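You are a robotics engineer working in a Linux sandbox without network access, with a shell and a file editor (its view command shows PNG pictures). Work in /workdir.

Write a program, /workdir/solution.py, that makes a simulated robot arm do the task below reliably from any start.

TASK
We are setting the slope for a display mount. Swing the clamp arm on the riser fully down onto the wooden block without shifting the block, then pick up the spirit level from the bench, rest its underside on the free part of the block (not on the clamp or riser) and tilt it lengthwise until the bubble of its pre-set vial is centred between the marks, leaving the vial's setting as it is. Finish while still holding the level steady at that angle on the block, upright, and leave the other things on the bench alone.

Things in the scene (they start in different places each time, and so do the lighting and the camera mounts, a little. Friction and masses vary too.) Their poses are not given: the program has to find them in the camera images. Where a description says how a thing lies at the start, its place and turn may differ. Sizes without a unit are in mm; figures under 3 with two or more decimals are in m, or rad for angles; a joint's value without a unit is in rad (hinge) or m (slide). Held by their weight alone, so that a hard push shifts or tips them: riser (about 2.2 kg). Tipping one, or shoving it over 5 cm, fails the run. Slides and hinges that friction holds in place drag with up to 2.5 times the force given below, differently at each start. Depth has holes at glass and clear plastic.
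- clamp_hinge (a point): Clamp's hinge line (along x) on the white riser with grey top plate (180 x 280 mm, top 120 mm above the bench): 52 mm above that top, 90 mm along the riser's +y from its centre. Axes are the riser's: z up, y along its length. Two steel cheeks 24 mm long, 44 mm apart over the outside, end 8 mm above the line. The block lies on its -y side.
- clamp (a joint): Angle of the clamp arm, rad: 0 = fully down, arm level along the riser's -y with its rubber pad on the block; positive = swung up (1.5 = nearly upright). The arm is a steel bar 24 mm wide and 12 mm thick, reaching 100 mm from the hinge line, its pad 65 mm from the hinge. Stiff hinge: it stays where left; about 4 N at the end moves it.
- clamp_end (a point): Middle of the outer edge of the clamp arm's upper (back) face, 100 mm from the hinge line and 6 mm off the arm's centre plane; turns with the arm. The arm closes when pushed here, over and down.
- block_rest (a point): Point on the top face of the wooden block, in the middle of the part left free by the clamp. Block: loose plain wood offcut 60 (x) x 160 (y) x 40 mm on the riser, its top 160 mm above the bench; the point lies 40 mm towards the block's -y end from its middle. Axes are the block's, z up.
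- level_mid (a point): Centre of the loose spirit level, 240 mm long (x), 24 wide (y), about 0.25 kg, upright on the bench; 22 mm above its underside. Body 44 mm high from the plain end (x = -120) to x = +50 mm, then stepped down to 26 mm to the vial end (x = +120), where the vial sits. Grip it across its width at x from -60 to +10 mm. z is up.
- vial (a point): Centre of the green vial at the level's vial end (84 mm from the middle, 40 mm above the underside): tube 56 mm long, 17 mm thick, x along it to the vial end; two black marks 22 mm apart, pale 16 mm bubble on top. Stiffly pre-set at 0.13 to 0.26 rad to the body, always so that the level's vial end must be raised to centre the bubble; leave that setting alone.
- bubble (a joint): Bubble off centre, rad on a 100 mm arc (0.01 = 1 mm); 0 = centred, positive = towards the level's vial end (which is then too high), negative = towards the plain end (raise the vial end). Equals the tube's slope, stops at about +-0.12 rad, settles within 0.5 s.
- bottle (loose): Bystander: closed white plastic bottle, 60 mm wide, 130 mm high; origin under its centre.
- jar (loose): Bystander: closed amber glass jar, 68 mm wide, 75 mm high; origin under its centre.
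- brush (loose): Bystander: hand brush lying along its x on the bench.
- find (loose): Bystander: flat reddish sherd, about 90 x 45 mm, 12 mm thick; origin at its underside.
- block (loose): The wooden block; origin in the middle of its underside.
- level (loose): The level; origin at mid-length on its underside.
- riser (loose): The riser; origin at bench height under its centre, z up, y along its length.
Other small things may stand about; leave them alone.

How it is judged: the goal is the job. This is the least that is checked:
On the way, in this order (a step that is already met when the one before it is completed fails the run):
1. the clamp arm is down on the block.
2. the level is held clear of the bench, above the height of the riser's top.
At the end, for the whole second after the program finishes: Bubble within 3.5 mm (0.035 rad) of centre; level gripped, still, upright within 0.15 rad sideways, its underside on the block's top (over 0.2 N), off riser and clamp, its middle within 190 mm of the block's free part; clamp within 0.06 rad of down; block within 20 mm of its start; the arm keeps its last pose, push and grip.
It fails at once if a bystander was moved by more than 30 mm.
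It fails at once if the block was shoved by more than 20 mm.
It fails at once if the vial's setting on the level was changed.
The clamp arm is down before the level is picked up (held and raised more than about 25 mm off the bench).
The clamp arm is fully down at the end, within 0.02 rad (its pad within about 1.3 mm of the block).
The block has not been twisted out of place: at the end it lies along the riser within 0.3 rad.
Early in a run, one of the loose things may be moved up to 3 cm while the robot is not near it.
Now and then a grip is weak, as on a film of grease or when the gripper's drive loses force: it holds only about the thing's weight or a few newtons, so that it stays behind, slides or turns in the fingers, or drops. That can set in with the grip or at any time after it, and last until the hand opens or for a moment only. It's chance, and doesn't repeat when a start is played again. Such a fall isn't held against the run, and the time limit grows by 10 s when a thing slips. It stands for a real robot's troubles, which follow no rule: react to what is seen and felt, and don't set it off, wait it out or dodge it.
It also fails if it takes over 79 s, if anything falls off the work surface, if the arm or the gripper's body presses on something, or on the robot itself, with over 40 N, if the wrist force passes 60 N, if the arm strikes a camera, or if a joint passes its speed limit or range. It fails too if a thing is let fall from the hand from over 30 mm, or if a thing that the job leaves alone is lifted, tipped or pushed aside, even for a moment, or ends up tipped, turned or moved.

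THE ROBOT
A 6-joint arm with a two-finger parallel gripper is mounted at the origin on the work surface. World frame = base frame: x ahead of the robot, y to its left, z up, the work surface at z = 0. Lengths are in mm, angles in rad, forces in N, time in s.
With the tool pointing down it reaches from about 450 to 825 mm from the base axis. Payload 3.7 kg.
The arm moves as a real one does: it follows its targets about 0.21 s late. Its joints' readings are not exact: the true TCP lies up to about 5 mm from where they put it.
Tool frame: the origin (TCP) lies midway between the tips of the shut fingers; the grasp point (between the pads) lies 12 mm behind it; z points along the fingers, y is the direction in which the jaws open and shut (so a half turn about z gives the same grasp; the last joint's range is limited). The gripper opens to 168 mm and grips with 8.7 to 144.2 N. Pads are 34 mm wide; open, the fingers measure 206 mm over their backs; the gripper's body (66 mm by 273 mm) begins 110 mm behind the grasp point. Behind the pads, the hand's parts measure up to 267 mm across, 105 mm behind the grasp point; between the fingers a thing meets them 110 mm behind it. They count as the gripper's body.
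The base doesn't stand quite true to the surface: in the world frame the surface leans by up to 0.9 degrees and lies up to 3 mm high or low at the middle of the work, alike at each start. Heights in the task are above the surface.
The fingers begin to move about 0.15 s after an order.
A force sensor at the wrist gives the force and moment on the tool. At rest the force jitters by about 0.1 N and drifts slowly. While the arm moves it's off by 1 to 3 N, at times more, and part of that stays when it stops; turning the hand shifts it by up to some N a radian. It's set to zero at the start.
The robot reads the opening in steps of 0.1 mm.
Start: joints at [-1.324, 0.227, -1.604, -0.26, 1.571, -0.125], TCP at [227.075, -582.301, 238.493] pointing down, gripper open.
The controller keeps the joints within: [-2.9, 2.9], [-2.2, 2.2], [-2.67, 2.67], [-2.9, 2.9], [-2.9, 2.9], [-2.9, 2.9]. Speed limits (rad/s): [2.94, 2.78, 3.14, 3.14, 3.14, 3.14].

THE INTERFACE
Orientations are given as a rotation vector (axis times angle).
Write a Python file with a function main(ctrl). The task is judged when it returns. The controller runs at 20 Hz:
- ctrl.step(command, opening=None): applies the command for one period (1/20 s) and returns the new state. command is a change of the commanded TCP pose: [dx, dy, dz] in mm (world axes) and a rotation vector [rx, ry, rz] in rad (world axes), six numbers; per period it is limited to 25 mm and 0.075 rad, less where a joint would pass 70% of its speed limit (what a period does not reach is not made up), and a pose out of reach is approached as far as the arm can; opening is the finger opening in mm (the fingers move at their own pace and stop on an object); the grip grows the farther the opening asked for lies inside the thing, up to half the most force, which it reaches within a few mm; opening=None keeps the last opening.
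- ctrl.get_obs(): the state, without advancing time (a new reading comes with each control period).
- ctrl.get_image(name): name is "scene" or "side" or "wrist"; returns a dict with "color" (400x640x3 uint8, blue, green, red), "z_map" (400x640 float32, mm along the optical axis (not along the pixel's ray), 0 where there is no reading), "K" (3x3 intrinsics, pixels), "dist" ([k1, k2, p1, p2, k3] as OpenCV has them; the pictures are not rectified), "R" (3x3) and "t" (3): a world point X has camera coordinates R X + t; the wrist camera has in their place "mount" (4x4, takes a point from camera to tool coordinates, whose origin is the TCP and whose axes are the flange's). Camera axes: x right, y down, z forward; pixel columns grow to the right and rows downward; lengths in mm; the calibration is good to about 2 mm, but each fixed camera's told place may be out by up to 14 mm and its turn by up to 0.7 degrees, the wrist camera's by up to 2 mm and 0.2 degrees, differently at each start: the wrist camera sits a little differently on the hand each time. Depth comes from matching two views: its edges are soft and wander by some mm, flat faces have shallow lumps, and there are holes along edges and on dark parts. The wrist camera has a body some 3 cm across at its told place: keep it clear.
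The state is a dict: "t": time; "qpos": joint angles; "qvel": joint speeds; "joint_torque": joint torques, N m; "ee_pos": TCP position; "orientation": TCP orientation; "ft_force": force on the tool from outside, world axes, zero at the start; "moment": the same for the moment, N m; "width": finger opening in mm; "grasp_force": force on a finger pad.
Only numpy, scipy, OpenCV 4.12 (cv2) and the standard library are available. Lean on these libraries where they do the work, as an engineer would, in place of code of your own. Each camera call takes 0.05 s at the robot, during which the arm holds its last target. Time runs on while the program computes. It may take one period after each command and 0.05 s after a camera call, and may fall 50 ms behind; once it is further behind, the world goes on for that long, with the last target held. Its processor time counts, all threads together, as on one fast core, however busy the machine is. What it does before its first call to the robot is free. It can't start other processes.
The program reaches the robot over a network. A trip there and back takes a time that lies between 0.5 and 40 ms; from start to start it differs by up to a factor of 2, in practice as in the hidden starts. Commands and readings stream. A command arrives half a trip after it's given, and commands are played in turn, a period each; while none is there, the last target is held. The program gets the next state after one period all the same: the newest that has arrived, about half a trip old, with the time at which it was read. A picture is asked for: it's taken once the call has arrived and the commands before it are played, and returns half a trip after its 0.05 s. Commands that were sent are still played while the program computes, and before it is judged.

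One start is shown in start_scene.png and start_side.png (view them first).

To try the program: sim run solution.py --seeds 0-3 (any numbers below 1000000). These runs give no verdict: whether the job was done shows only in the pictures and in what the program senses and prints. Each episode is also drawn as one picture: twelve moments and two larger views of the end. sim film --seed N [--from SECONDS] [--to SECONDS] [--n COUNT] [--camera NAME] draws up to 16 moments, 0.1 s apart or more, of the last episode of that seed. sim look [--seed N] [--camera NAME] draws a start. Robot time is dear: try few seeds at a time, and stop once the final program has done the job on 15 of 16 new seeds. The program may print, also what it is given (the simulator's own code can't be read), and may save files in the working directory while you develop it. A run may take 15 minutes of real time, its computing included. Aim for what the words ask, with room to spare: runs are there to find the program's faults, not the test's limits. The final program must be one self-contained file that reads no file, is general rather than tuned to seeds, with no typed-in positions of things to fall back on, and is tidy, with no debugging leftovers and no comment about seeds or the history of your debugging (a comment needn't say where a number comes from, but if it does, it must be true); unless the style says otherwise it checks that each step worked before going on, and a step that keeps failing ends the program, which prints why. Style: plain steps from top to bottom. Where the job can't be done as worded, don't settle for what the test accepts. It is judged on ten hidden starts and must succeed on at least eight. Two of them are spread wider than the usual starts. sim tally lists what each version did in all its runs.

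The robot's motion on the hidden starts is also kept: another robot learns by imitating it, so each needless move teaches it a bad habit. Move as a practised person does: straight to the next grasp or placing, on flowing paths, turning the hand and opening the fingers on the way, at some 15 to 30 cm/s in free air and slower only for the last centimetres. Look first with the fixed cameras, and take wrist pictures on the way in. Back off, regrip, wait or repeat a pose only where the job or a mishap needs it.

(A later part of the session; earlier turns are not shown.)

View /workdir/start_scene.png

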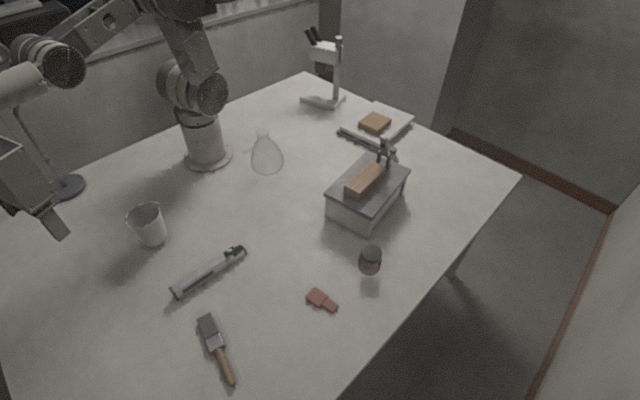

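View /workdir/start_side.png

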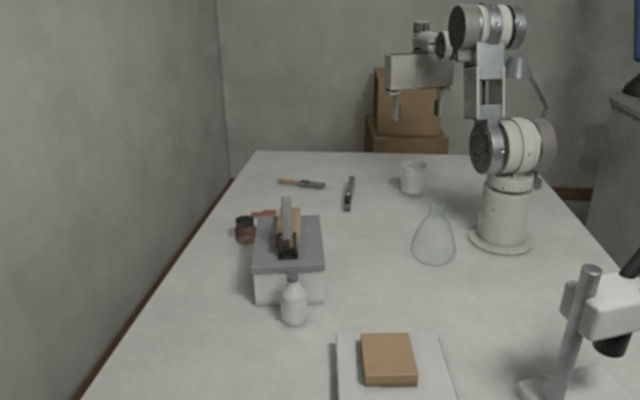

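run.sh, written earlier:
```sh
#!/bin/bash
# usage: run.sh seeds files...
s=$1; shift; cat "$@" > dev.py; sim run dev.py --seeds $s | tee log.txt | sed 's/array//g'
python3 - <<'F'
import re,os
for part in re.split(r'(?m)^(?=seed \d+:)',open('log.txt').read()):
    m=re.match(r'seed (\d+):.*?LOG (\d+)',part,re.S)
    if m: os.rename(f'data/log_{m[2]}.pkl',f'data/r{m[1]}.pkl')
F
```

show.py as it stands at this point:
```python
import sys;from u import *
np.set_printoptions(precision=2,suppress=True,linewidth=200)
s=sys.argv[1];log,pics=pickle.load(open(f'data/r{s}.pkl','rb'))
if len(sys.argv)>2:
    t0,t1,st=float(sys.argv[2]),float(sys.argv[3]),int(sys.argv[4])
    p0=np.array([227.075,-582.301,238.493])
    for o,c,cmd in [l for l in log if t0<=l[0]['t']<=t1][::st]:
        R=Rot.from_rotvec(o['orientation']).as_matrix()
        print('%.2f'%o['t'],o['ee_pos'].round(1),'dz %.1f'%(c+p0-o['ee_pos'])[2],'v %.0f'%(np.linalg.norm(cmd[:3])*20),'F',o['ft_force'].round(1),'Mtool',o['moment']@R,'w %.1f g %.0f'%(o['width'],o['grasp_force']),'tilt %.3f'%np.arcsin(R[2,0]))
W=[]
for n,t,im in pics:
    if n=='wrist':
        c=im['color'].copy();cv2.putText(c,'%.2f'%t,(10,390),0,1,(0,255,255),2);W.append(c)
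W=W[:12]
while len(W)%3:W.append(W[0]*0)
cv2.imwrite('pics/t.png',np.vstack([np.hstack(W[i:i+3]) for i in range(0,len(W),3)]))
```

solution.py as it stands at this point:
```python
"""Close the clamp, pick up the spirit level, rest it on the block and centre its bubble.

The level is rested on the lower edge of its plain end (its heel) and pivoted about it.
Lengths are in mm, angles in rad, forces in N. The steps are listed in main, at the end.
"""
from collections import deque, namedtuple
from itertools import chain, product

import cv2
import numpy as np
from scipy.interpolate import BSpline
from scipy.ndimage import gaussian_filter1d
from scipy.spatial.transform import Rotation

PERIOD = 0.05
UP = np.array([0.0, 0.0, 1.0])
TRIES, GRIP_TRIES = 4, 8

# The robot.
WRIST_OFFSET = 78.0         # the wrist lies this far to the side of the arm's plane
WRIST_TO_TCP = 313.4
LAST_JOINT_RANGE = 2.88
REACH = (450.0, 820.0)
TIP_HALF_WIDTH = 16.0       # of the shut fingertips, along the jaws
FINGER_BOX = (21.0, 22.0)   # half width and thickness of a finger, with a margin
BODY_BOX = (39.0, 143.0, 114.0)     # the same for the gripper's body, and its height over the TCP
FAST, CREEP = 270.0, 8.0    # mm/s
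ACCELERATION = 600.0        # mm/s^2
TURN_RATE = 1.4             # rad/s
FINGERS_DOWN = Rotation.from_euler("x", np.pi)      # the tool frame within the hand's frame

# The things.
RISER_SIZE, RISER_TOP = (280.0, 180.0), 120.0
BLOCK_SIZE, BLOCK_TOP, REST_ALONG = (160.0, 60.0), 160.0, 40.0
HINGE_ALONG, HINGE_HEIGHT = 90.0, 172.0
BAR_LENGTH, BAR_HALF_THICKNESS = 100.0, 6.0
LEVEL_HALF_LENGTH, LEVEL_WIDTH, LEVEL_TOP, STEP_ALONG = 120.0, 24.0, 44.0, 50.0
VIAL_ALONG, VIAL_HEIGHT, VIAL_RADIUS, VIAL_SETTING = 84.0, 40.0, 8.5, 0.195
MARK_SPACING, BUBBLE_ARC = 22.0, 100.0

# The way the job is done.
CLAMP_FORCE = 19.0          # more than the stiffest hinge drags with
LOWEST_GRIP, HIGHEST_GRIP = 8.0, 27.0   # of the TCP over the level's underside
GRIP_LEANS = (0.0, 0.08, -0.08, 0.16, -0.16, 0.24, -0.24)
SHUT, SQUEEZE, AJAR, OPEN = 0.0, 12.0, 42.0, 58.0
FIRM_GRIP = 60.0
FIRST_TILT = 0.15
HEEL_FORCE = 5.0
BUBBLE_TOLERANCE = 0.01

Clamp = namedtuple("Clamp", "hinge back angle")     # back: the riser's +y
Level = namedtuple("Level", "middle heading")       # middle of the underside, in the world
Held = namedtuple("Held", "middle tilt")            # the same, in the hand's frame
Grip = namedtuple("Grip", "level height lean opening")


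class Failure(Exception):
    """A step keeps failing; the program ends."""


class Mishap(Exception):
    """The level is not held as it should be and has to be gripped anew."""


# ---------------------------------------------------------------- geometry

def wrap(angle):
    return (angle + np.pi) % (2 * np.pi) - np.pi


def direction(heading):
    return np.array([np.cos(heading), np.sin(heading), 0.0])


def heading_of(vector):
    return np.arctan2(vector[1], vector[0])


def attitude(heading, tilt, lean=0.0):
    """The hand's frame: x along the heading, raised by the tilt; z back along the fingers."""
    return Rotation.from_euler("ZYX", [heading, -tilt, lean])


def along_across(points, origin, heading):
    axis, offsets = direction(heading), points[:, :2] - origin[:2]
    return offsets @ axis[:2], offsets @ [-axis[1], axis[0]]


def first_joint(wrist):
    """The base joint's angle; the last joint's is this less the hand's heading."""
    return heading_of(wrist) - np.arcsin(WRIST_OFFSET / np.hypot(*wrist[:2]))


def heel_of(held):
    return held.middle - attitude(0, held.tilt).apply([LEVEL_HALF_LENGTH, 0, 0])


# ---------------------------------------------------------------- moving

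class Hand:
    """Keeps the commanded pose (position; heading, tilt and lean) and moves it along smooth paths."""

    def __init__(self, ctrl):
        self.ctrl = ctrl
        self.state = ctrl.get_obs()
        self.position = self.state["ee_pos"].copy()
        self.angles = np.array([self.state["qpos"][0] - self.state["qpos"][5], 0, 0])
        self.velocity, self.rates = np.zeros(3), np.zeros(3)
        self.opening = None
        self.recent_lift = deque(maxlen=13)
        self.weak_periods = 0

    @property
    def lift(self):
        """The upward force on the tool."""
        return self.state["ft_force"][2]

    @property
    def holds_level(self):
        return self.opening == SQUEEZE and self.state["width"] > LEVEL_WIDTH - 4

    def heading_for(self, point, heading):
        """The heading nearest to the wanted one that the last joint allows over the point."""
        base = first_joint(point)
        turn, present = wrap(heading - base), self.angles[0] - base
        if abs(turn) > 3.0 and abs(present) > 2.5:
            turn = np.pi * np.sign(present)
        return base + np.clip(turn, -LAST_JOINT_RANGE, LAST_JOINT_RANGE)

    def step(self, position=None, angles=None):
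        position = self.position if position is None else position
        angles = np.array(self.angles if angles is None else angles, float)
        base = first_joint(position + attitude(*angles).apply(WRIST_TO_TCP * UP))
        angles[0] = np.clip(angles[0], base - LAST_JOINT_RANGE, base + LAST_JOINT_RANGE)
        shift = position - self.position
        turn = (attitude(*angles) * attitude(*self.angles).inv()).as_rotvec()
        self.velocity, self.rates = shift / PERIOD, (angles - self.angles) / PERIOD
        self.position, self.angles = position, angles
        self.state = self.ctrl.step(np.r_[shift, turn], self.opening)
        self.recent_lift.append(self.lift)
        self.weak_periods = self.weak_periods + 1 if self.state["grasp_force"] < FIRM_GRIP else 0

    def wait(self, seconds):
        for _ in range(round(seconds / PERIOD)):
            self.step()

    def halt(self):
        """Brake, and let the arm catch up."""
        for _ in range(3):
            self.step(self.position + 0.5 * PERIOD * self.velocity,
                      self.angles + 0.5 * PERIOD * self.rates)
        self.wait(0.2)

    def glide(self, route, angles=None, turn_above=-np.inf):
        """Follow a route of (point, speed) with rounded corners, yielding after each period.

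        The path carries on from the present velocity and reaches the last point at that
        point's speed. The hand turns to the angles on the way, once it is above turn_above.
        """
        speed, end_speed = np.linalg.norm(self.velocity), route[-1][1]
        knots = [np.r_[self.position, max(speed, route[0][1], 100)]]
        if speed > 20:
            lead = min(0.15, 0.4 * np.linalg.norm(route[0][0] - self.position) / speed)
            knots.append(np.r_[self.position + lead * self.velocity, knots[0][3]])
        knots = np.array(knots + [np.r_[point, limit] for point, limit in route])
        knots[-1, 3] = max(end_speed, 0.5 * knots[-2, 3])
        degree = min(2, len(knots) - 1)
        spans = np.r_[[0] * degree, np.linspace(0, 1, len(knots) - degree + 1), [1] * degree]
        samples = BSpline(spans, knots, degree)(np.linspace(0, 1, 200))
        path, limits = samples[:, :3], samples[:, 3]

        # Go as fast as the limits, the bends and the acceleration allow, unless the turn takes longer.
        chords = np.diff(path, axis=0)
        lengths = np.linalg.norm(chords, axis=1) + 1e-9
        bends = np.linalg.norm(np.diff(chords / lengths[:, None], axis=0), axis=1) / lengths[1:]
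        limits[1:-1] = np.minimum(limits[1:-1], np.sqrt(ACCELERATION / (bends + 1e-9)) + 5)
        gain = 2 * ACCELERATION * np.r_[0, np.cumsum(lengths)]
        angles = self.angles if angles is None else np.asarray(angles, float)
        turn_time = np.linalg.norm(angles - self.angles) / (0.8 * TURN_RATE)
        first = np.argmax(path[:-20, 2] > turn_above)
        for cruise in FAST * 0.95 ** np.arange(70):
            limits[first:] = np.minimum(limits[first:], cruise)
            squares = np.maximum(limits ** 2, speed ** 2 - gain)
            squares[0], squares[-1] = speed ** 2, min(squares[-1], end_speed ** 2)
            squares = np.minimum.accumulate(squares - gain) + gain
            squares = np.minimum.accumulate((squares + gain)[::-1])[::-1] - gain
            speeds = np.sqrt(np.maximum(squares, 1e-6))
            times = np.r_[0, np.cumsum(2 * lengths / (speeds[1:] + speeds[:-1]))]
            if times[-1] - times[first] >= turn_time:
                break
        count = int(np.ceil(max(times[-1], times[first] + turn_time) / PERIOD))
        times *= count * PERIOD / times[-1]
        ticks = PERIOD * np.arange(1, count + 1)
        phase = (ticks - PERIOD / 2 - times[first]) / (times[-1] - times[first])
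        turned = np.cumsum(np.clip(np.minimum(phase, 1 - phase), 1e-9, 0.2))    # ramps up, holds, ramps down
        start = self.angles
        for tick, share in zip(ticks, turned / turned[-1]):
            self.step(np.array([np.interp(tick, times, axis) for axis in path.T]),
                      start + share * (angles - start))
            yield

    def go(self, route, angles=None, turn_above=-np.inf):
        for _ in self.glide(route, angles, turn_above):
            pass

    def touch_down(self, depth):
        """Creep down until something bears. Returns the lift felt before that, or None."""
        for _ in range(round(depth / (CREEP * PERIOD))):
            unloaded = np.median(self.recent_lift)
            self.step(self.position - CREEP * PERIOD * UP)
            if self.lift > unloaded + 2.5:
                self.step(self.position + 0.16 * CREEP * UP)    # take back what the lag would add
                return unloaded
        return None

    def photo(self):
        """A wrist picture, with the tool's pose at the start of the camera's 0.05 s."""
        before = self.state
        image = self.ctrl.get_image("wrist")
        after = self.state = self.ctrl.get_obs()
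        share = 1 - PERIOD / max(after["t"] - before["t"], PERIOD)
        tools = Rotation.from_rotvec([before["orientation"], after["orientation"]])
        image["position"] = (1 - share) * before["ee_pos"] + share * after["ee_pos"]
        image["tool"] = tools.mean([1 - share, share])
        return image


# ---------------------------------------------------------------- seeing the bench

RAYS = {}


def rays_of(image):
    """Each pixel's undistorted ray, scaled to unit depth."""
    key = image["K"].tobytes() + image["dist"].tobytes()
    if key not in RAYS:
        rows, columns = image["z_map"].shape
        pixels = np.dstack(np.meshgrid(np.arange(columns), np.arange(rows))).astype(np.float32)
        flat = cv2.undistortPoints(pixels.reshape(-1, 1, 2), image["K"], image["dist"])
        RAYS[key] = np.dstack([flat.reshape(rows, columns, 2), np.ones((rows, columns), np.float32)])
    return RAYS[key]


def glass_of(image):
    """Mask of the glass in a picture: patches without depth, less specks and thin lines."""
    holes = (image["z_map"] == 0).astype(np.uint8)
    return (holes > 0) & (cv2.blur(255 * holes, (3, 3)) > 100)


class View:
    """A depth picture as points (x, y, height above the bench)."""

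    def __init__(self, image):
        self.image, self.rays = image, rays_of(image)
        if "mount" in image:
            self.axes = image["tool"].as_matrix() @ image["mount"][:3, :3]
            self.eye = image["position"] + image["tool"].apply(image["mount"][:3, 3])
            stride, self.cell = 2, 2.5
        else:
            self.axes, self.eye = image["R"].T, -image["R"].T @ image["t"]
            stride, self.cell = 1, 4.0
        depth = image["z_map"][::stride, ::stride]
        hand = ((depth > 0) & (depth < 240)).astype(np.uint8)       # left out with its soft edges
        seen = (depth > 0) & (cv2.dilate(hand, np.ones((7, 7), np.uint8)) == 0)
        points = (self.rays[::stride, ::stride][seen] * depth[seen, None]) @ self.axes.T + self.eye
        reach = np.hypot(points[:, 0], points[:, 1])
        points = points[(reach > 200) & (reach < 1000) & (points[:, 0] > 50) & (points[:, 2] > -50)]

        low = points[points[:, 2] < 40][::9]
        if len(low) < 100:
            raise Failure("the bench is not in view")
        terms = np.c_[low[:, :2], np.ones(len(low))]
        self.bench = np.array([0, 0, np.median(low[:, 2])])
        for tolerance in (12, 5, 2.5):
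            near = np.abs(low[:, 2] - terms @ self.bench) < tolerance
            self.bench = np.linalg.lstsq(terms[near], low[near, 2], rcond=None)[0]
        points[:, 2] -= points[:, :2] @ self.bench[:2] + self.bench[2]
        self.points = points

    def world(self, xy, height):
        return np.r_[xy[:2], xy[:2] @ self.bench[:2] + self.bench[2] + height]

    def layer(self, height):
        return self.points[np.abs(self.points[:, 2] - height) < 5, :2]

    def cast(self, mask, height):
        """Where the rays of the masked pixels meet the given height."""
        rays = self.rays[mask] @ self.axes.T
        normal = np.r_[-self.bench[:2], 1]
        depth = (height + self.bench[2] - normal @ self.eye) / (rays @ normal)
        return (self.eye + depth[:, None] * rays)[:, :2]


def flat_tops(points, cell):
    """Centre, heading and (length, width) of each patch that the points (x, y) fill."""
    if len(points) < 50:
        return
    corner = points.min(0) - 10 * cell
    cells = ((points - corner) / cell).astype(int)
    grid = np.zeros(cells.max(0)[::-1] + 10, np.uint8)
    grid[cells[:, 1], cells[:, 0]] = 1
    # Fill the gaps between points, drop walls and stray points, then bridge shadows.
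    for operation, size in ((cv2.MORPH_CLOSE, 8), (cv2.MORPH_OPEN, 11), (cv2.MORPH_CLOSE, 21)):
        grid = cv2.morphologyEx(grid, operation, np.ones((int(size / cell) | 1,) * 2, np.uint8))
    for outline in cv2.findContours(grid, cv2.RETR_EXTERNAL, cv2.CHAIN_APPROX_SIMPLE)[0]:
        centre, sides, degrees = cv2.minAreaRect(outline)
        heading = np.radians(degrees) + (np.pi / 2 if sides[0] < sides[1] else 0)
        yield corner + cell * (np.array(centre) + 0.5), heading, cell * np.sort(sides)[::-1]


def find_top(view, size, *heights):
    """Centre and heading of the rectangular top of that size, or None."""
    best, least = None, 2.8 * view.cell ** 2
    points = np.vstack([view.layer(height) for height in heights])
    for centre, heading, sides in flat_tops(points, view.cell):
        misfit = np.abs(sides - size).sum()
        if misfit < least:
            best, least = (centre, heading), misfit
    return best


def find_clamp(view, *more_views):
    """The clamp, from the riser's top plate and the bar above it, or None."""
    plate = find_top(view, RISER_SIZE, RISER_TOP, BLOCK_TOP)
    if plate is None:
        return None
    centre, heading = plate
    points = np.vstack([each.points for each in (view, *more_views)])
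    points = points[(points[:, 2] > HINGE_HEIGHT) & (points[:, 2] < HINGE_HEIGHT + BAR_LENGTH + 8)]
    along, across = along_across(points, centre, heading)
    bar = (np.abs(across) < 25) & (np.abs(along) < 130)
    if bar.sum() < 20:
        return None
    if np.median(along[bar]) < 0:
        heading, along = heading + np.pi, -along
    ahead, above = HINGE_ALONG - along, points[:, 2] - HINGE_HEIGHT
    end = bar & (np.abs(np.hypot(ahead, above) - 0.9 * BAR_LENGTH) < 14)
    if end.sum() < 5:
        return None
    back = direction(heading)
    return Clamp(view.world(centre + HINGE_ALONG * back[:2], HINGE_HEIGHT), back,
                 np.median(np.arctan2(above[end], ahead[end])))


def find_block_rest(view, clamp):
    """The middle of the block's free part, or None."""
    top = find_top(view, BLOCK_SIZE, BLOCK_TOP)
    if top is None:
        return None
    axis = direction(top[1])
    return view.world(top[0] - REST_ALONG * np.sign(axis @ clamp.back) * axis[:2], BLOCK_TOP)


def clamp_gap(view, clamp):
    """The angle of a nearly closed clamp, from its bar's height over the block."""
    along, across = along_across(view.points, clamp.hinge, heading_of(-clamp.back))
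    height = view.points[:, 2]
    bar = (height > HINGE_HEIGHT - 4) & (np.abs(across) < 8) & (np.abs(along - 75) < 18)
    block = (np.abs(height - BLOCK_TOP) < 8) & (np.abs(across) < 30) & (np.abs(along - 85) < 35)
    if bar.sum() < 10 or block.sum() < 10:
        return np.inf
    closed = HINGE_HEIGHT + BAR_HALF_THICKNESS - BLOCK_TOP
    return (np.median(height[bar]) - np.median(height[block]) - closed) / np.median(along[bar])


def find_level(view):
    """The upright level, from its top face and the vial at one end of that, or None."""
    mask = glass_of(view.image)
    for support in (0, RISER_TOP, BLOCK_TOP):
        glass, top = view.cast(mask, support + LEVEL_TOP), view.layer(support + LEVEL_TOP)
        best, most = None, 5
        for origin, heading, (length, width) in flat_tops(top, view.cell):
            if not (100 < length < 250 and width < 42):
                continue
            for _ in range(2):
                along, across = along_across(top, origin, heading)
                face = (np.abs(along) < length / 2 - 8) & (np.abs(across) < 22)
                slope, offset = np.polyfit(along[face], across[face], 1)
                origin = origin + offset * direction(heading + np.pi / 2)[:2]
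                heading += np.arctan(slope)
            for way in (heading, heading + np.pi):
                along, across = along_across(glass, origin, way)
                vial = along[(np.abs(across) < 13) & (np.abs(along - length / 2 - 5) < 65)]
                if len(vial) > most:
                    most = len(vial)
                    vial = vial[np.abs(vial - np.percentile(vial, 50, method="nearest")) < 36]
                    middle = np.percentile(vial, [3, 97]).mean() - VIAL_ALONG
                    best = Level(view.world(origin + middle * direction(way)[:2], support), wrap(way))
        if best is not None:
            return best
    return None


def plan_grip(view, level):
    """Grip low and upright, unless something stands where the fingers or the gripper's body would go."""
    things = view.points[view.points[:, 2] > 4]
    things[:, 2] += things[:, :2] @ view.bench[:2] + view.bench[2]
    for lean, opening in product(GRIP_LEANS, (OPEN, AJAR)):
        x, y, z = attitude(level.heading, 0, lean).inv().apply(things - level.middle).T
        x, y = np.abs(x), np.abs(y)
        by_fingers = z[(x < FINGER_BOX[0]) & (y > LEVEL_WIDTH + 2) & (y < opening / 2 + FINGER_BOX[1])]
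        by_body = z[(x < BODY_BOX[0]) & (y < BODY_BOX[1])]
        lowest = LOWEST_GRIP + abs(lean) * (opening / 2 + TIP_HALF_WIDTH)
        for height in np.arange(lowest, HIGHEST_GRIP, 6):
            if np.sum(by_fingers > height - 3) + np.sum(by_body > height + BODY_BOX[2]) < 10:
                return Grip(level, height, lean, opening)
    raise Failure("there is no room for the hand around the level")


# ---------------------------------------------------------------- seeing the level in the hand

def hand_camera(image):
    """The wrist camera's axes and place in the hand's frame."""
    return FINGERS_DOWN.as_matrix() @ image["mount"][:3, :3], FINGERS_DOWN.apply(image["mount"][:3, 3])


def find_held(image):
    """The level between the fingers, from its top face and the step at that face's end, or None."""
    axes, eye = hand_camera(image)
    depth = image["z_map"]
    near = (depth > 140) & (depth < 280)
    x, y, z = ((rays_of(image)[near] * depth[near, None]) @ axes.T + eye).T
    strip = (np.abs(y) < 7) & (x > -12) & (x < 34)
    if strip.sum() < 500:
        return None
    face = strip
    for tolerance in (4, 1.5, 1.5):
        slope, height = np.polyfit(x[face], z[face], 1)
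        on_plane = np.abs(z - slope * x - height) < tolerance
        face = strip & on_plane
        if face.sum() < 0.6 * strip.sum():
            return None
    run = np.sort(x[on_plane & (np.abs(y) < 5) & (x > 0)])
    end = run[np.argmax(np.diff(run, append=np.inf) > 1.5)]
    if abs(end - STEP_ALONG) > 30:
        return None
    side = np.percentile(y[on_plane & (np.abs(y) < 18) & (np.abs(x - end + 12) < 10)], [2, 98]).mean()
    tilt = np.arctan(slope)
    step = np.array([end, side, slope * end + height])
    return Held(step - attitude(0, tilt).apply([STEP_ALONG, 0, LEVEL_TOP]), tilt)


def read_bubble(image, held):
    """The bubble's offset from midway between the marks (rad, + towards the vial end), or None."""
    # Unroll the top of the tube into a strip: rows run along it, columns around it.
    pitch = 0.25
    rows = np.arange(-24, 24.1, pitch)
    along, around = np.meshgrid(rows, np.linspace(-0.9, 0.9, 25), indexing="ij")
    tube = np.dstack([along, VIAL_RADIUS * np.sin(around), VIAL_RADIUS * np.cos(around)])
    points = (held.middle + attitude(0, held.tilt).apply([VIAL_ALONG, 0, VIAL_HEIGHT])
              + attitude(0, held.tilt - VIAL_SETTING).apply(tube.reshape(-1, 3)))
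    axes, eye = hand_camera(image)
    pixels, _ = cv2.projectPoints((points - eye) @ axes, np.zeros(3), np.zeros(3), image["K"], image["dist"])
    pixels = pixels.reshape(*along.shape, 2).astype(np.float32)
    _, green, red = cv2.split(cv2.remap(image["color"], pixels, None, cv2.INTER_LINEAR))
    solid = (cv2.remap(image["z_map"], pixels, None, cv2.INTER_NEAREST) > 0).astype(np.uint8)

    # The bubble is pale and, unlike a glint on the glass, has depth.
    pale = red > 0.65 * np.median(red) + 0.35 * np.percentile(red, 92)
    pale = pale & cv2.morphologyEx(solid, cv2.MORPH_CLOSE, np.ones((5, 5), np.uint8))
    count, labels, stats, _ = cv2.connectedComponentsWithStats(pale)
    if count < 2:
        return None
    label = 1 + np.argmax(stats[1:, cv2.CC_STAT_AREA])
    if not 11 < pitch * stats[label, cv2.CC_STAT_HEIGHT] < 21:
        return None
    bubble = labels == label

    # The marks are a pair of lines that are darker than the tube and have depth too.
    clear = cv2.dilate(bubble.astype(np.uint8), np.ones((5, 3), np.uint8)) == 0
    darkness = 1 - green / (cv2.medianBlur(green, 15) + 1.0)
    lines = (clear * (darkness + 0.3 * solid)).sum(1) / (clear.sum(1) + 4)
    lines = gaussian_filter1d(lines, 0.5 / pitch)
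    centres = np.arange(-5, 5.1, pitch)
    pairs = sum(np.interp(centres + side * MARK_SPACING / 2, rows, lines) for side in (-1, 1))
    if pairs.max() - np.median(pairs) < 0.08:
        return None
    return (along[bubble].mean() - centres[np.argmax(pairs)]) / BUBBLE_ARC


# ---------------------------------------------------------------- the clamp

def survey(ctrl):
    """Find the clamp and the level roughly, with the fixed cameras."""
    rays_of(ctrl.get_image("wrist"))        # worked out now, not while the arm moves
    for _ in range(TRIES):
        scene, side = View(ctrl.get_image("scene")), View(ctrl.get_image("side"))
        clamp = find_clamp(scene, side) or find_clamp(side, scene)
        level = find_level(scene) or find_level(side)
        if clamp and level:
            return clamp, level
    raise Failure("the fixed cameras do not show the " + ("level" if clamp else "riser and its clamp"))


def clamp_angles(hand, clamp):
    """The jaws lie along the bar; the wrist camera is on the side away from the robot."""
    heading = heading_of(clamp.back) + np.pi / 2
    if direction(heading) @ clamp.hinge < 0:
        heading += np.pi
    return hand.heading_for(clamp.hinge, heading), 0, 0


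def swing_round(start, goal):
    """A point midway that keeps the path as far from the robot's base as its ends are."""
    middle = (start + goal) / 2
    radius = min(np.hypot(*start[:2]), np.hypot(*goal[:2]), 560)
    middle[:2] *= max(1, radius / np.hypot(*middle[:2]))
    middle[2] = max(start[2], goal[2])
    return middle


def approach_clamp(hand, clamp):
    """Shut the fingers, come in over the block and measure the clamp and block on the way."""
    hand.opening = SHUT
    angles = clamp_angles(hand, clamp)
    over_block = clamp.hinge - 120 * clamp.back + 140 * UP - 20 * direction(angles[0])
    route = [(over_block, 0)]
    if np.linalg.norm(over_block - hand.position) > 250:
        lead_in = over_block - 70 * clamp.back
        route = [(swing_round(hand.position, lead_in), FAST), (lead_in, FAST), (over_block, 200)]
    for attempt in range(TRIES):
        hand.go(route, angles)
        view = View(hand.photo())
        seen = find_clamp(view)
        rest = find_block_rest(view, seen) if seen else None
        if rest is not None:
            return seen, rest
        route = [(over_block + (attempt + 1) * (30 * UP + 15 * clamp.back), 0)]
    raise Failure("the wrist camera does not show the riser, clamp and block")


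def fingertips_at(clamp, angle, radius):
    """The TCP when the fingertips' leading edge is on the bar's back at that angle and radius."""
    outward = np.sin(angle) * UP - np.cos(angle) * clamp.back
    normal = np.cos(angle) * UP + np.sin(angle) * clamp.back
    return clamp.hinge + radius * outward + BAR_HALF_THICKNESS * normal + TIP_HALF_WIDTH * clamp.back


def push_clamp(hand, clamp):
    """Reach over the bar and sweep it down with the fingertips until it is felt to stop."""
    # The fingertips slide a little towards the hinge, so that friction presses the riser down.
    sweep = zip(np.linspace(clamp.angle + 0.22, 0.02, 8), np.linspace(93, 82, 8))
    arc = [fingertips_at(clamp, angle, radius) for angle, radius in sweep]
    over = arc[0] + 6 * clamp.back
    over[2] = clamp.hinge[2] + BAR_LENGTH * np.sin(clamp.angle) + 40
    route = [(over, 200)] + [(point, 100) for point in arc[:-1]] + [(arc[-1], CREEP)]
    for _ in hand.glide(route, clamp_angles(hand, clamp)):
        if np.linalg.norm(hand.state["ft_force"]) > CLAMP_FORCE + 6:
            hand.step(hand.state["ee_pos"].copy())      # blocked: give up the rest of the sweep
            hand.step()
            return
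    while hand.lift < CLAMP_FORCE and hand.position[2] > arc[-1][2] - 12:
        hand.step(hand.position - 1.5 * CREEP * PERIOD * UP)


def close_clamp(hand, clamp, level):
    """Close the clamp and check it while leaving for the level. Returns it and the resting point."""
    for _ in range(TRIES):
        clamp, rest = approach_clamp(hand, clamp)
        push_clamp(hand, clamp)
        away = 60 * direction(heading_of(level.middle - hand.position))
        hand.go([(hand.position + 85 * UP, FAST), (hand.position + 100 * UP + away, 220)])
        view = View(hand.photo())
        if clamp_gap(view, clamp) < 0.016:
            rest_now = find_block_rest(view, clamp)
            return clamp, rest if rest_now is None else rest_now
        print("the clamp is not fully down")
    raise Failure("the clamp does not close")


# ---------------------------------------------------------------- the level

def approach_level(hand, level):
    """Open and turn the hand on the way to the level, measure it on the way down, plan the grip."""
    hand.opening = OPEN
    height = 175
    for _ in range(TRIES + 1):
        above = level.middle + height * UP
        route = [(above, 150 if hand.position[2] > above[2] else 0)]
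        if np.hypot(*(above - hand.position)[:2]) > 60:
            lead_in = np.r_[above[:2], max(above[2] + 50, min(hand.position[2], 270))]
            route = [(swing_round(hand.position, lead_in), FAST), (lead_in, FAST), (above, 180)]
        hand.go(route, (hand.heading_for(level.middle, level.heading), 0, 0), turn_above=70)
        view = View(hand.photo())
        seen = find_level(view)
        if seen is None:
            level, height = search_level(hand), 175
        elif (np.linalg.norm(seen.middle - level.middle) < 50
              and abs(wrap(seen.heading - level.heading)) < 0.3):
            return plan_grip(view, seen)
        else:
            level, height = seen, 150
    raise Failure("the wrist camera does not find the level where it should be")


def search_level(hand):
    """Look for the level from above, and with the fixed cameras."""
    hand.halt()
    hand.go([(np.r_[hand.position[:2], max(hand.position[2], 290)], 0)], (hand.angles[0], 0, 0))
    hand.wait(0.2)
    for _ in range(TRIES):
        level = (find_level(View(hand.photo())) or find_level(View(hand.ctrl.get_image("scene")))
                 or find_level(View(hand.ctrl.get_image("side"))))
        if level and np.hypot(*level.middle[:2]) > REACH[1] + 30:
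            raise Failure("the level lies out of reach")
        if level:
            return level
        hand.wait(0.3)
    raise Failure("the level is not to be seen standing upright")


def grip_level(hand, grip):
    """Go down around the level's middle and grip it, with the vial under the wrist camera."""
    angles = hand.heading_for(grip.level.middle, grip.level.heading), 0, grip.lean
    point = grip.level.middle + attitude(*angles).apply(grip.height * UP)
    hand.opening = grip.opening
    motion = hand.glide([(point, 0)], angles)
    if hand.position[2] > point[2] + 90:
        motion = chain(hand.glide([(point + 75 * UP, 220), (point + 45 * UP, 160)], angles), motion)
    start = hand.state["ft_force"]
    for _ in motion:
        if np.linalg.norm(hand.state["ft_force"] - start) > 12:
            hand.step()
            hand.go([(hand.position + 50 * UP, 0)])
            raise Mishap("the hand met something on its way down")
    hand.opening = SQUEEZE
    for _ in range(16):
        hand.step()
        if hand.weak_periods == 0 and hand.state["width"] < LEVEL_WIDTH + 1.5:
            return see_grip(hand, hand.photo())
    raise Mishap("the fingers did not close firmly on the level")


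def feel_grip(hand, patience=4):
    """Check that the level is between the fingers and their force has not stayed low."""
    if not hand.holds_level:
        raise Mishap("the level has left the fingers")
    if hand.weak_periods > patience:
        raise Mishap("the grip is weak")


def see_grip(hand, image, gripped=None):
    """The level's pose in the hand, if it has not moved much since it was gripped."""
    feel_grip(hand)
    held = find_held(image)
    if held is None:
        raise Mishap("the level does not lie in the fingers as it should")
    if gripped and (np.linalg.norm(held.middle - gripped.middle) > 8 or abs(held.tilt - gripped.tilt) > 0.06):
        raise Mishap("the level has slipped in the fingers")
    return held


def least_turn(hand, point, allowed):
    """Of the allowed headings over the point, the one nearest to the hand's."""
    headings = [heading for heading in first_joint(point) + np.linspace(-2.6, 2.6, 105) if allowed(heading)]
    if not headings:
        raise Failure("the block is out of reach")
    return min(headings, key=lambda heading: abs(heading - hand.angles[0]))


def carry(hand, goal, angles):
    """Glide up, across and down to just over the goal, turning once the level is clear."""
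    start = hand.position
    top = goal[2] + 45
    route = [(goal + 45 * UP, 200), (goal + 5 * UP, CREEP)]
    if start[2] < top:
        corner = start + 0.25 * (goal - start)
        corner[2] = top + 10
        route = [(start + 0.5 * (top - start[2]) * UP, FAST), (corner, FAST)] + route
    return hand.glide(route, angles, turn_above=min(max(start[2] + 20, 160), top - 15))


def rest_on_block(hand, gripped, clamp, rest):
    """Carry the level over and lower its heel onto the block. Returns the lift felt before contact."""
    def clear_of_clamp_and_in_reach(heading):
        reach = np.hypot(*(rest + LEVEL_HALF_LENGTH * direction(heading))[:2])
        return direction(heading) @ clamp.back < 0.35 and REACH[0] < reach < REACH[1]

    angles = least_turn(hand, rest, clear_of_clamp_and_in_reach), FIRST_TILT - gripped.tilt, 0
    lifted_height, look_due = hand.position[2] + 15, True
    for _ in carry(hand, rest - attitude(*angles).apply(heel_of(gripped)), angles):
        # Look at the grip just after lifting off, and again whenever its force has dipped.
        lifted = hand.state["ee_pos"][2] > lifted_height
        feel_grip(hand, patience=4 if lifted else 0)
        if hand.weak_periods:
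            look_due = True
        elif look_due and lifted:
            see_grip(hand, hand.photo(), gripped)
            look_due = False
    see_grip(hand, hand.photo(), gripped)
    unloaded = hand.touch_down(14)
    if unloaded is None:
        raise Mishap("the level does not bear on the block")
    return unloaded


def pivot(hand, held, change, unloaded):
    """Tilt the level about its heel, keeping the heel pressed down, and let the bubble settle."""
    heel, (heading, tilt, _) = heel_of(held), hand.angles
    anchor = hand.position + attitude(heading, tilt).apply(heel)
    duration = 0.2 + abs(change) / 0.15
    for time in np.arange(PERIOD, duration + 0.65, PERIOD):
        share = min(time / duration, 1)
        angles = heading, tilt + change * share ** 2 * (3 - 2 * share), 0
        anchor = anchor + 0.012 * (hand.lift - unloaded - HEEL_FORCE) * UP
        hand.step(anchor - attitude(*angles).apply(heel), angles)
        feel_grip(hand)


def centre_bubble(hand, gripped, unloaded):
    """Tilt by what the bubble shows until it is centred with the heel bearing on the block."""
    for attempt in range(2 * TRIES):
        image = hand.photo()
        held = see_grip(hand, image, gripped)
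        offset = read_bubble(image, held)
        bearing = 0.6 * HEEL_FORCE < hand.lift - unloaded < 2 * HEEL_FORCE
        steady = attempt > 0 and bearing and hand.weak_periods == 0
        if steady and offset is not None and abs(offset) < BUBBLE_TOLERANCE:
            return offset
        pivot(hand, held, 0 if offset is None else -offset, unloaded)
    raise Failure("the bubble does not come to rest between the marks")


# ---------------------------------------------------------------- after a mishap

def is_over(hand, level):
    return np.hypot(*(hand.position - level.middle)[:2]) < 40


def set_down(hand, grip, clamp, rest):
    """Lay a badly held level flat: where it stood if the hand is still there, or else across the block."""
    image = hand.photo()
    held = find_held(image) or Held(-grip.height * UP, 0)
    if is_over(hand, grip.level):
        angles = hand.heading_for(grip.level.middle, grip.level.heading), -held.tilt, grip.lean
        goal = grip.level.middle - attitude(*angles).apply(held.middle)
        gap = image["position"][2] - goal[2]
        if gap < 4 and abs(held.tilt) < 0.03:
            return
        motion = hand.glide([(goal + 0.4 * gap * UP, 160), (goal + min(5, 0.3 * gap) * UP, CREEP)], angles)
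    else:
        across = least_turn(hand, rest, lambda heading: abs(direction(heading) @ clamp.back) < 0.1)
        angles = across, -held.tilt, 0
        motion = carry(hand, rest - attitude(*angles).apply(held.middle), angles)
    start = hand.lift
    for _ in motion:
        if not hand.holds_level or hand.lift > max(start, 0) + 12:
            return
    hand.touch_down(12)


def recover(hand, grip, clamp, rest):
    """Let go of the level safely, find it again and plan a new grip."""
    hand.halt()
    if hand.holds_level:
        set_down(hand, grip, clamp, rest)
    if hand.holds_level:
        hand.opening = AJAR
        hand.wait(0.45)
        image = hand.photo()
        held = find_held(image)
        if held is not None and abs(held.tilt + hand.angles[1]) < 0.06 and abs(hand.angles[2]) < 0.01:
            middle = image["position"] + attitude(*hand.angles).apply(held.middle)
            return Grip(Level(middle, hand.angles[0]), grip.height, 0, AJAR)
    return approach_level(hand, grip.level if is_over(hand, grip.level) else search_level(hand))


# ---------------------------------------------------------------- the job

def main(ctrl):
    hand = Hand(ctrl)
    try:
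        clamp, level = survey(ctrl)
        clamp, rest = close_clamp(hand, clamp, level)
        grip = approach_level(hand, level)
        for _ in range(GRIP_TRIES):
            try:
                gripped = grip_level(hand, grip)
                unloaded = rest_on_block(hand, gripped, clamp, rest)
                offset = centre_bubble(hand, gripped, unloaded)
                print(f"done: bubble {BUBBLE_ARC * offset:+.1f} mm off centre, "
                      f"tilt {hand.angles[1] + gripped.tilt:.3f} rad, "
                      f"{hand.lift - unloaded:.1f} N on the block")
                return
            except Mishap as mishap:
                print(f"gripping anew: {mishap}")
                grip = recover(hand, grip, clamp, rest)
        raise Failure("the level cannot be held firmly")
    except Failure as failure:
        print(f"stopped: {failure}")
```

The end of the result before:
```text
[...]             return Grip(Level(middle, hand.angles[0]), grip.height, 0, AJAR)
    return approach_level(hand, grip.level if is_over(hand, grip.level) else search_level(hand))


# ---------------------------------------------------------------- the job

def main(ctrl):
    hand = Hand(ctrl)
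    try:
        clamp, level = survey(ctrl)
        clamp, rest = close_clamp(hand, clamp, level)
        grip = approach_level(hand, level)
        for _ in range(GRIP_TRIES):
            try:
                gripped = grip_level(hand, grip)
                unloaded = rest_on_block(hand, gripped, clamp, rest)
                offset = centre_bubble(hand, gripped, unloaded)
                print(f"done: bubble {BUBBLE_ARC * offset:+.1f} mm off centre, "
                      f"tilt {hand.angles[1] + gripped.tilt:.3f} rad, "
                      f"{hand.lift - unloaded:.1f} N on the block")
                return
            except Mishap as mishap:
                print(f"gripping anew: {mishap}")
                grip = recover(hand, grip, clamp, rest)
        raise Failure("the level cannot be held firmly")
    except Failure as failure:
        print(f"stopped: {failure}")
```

```bash
cd /workdir; python3 - <<'E'
s=open('solution.py').read()
def rep(a,b,n=1):
    global s
    assert s.count(a)==1,a
    s=s.replace(a,b)
rep('''        position = self.position if position is None else position
''','''        shift = np.zeros(3) if position is None else position - self.position
        shift *= LONGEST_STEP / max(np.linalg.norm(shift), LONGEST_STEP)
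        position = self.position + shift
''')
rep("        shift = position - self.position\n        turn","        turn")
rep("REACH = (450.0, 820.0)\n","LONGEST_STEP = 24.0\nREACH = (450.0, 820.0)\n")
rep('hand.state["ee_pos"].copy())      #','hand.state["ee_pos"])     #')
rep('''    if is_over(hand, grip.level):
        angles = hand.heading_for(grip.level.middle, grip.level.heading), -held.tilt, grip.lean
''','''    heading = hand.heading_for(grip.level.middle, grip.level.heading)
    if is_over(hand, grip.level) and abs(hand.angles[0] - heading) < 0.1:
        angles = heading, -held.tilt, grip.lean
''')
rep('''        across = least_turn(hand, rest, lambda heading: abs(direction(heading) @ clamp.back) < 0.1)
        angles = across, -held.tilt, 0
''','''        heading = least_turn(hand, rest, lambda way: abs(direction(way) @ clamp.back) < 0.1)
        angles = heading, -held.tilt, 0
''')
rep("FIRM_GRIP = 60.0\n","FIRM_GRIP = 60.0            # a sound squeeze reaches 72 N\n")
rep("    best, least = None, 2.8 * view.cell ** 2\n","    best, least = None, 2.8 * view.cell ** 2        # coarser views get more leeway\n")
open('solution.py','w').write(s)
E
sim run solution.py --seeds 100-107
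```

```text
seed 100: ran (16.63 s, 0.15 s of it while the program computed)
  peaks (forces smoothed over 0.04 s; joint_speed as a share of its limit): {'wrist_N': 25.56, 'joint_speed': 0.37}
  printed:
    done: bubble -0.6 mm off centre, tilt 0.203 rad, 4.4 N on the block
seed 101: ran (16.35 s, 0.13 s of it while the program computed)
  peaks (forces smoothed over 0.04 s; joint_speed as a share of its limit): {'wrist_N': 24.69, 'joint_speed': 0.25}
  printed:
    done: bubble -0.1 mm off centre, tilt 0.126 rad, 6.5 N on the block
seed 102: ran (17.93 s, 0.14 s of it while the program computed)
  peaks (forces smoothed over 0.04 s; joint_speed as a share of its limit): {'wrist_N': 27.31, 'joint_speed': 0.3}
  printed:
    done: bubble -0.9 mm off centre, tilt 0.196 rad, 6.5 N on the block
seed 103: ran (17.53 s, 0.1 s of it while the program computed)
  peaks (forces smoothed over 0.04 s; joint_speed as a share of its limit): {'wrist_N': 28.46, 'joint_speed': 0.34}
  printed:
    done: bubble -0.4 mm off centre, tilt 0.251 rad, 4.0 N on the block
seed 104: ran (19.34 s, 0.05 s of it while the program computed)
  peaks (forces smoothed over 0.04 s; joint_speed as a share of its limit): {'wrist_N': 23.97, 'joint_speed': 0.35}
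  printed:
    done: bubble -0.4 mm off centre, tilt 0.221 rad, 3.9 N on the block
seed 105: ran (17.83 s)
  peaks (forces smoothed over 0.04 s; joint_speed as a share of its limit): {'wrist_N': 22.93, 'joint_speed': 0.34}
  printed:
    done: bubble +0.4 mm off centre, tilt 0.164 rad, 5.1 N on the block
seed 106: ran (16.64 s)
  peaks (forces smoothed over 0.04 s; joint_speed as a share of its limit): {'wrist_N': 27.91, 'joint_speed': 0.55}
  printed:
    done: bubble -0.4 mm off centre, tilt 0.155 rad, 5.1 N on the block
seed 107: ran (21.7 s, 0.05 s of it while the program computed)
  peaks (forces smoothed over 0.04 s; joint_speed as a share of its limit): {'wrist_N': 21.5, 'joint_speed': 0.37}
  printed:
    done: bubble +0.1 mm off centre, tilt 0.156 rad, 5.1 N on the block
seed 100 drawn, picture: /workdir/pics/film_53_100.png
seed 101 drawn, picture: /workdir/pics/film_53_101.png
seed 102 drawn, picture: /workdir/pics/film_53_102.png
seed 103 drawn, picture: /workdir/pics/film_53_103.png
seed 104 drawn, picture: /workdir/pics/film_53_104.png
seed 105 drawn, picture: /workdir/pics/film_53_105.png
seed 106 drawn, picture: /workdir/pics/film_53_106.png
seed 107 drawn, picture: /workdir/pics/film_53_107.png
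8 run
```

```bash
cd /workdir; cat > mont.py <<'E'
import sys,glob,cv2,numpy as np
I=[]
for s in sys.argv[1:]:
    f=sorted(glob.glob(f'pics/film_*_{s}.png'),key=lambda n:int(n.split('_')[1]))[-1];im=cv2.imread(f)[675:]
    x=np.hstack([im[:300,170:520],im[:,600:][60:360,100:560]]);cv2.putText(x,s,(5,25),0,.8,(0,255,255),2);I.append(x)
while len(I)%2:I.append(I[0]*0)
cv2.imwrite('pics/t.png',np.vstack([np.hstack(I[i:i+2]) for i in range(0,len(I),2)]))
E
python3 mont.py 100 101 102 103 104 105 106 107
```

View /workdir/pics/t.png

View /workdir/pics/film_53_107.png

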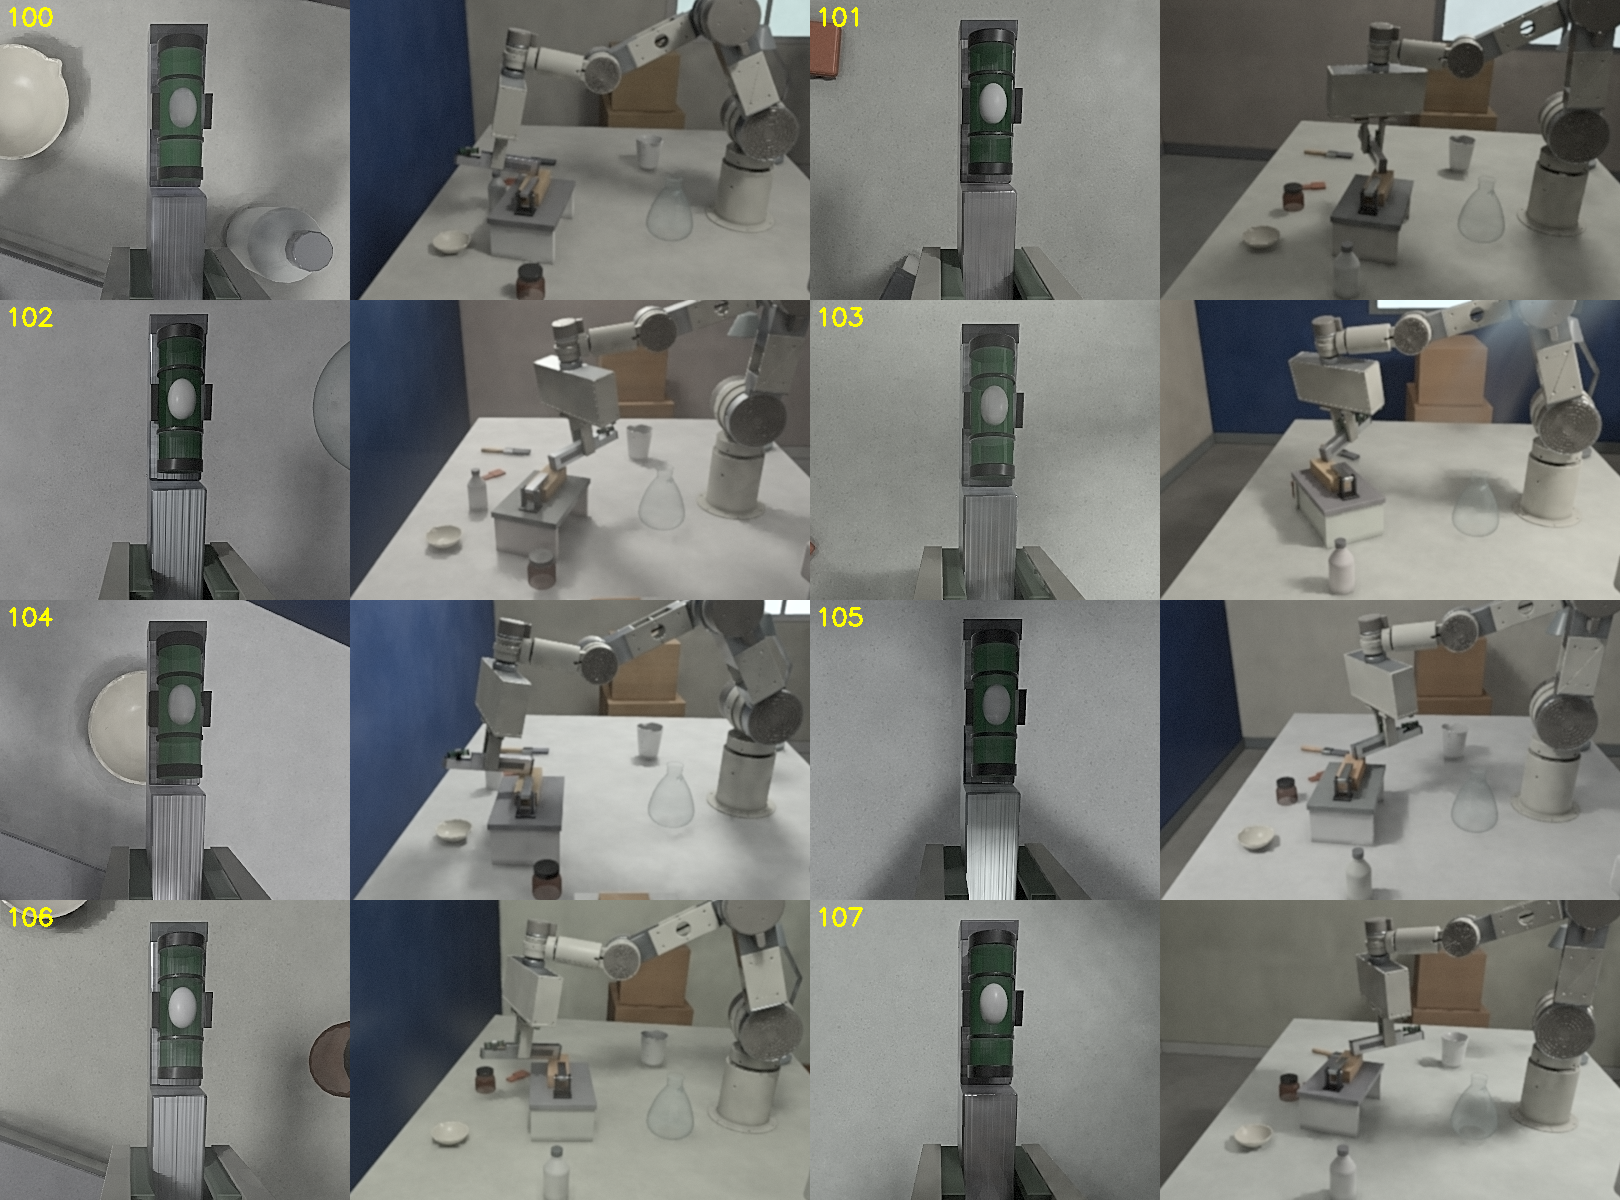

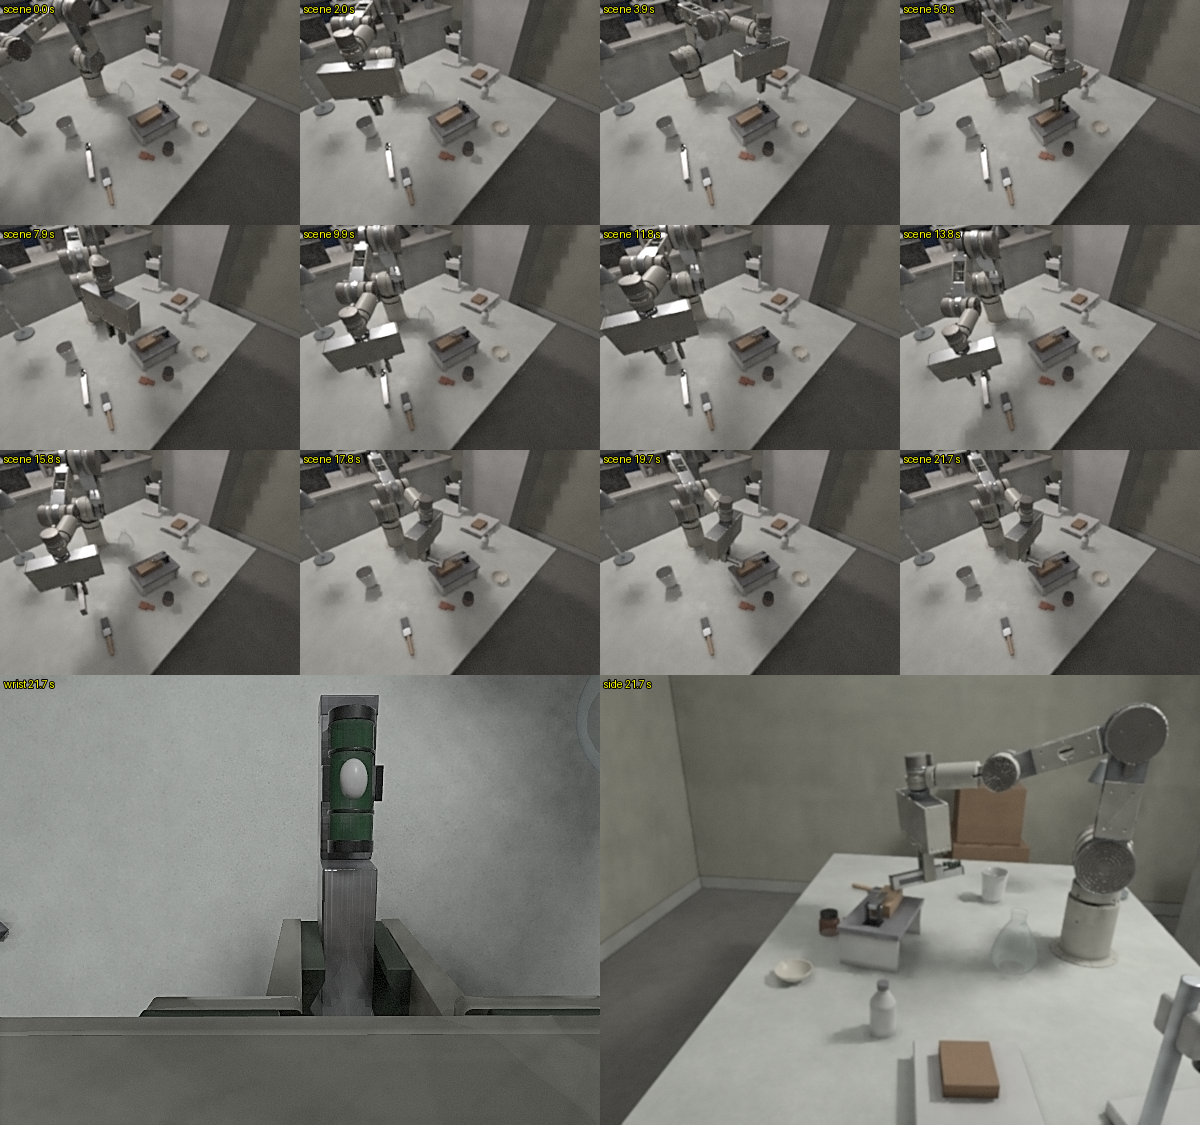

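```bash
cd /workdir; ./run.sh 107,105 solution.py harness.py | grep -v -e find_block; python3 - <<'E'
import pickle,cv2,numpy as np
from solution import *
log,pics=pickle.load(open('data/r107.pkl','rb'))
W=[im for n,t,im in pics if n=='wrist' and 'tool' in im]
im=W[2];v=View(im);print(im['position'],list(flat_tops(v.layer(44),2.5)))
z=im['z_map'];o=cv2.applyColorMap(np.clip((z-250),0,255).astype(np.uint8),cv2.COLORMAP_TURBO);o[z==0]=0
cv2.imwrite('pics/t.png',np.hstack([im['color'],o]))
E
```

View /workdir/pics/t.png

```text
seed 107: ran (21.7 s, 0.05 s of it while the program computed)
  peaks (forces smoothed over 0.04 s; joint_speed as a share of its limit): {'wrist_N': 21.5, 'joint_speed': 0.37}
  printed:
     0.21 find_clamp [638.3 138.  166.1] [0.2 1.  0. ] 0.913
     0.21 find_level [ 533.3 -374.1   -6.4] 2.748
     3.27 find_clamp [631.1 149.6 175.6] [0.2 1.  0. ] 0.914
     6.47 clamp_gap -0.0024
     9.62 find_level None
    12.12 find_level [ 513.2 -393.4    0.6] 2.754
    13.12 find_level [ 513.9 -394.     0.6] 2.72
    13.12 plan_grip (8.0, 0.0, 58.0)
    14.73 find_held [ -0.7   0.2 -10.5] 0.011
    15.23 find_held [ -0.7   0.3 -10.5] 0.008
    17.33 find_held [ -0.7   0.1 -10.5] 0.01
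    18.44 find_held [ -1.   -0.  -10.4] 0.004
    18.44 read_bubble 0.0094
    19.39 find_held [ -0.7   0.2 -10.4] 0.004
    19.39 read_bubble -0.0154
    20.40 find_held [ -0.6   0.  -10.4] 0.006
    20.40 read_bubble 0.0010
    done: bubble +0.1 mm off centre, tilt 0.156 rad, 5.1 N on the block
    LOG 446829 t=20.4
seed 105: ran (16.62 s)
  peaks (forces smoothed over 0.04 s; joint_speed as a share of its limit): {'wrist_N': 22.93, 'joint_speed': 0.34}
  printed:
     0.16 find_clamp [579.6 202.1 185.5] [0. 1. 0.] 1.114
     0.16 find_level [ 514.6 -328.4   10.7] -2.557
     3.36 find_clamp [592.2 205.  176.7] [0.1 1.  0. ] 1.112
     6.97 clamp_gap 0.0003
     9.27 find_level [ 537.3 -298.2    1.8] -2.561
     9.27 plan_grip (8.0, 0.0, 58.0)
    10.92 find_held [ -0.8  -1.3 -10.5] 0.002
    11.42 find_held [ -0.6  -1.1 -10.5] 0.001
    13.32 find_held [ -0.7  -1.2 -10.5] -0.0
    14.38 find_held [ -1.7  -1.2 -12.4] -0.011
    14.38 read_bubble -0.0116
    15.32 find_held [ -1.7  -1.2 -12.4] -0.012
    15.32 read_bubble -0.0085
    done: bubble -0.8 mm off centre, tilt 0.162 rad, 5.6 N on the block
    force dips (t,N,z) [(14.12, 43, 194)]
    LOG 416647 t=15.3
seed 105 drawn, picture: /workdir/pics/film_55_105.png
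seed 107 drawn, picture: /workdir/pics/film_55_107.png
2 run
[ 533.72824839 -371.13878466  199.70091661] [(array([ 509.48740942, -391.58811561]), np.float64(2.7270857446727375), array([92.62988091, 24.7135067 ]))]
```

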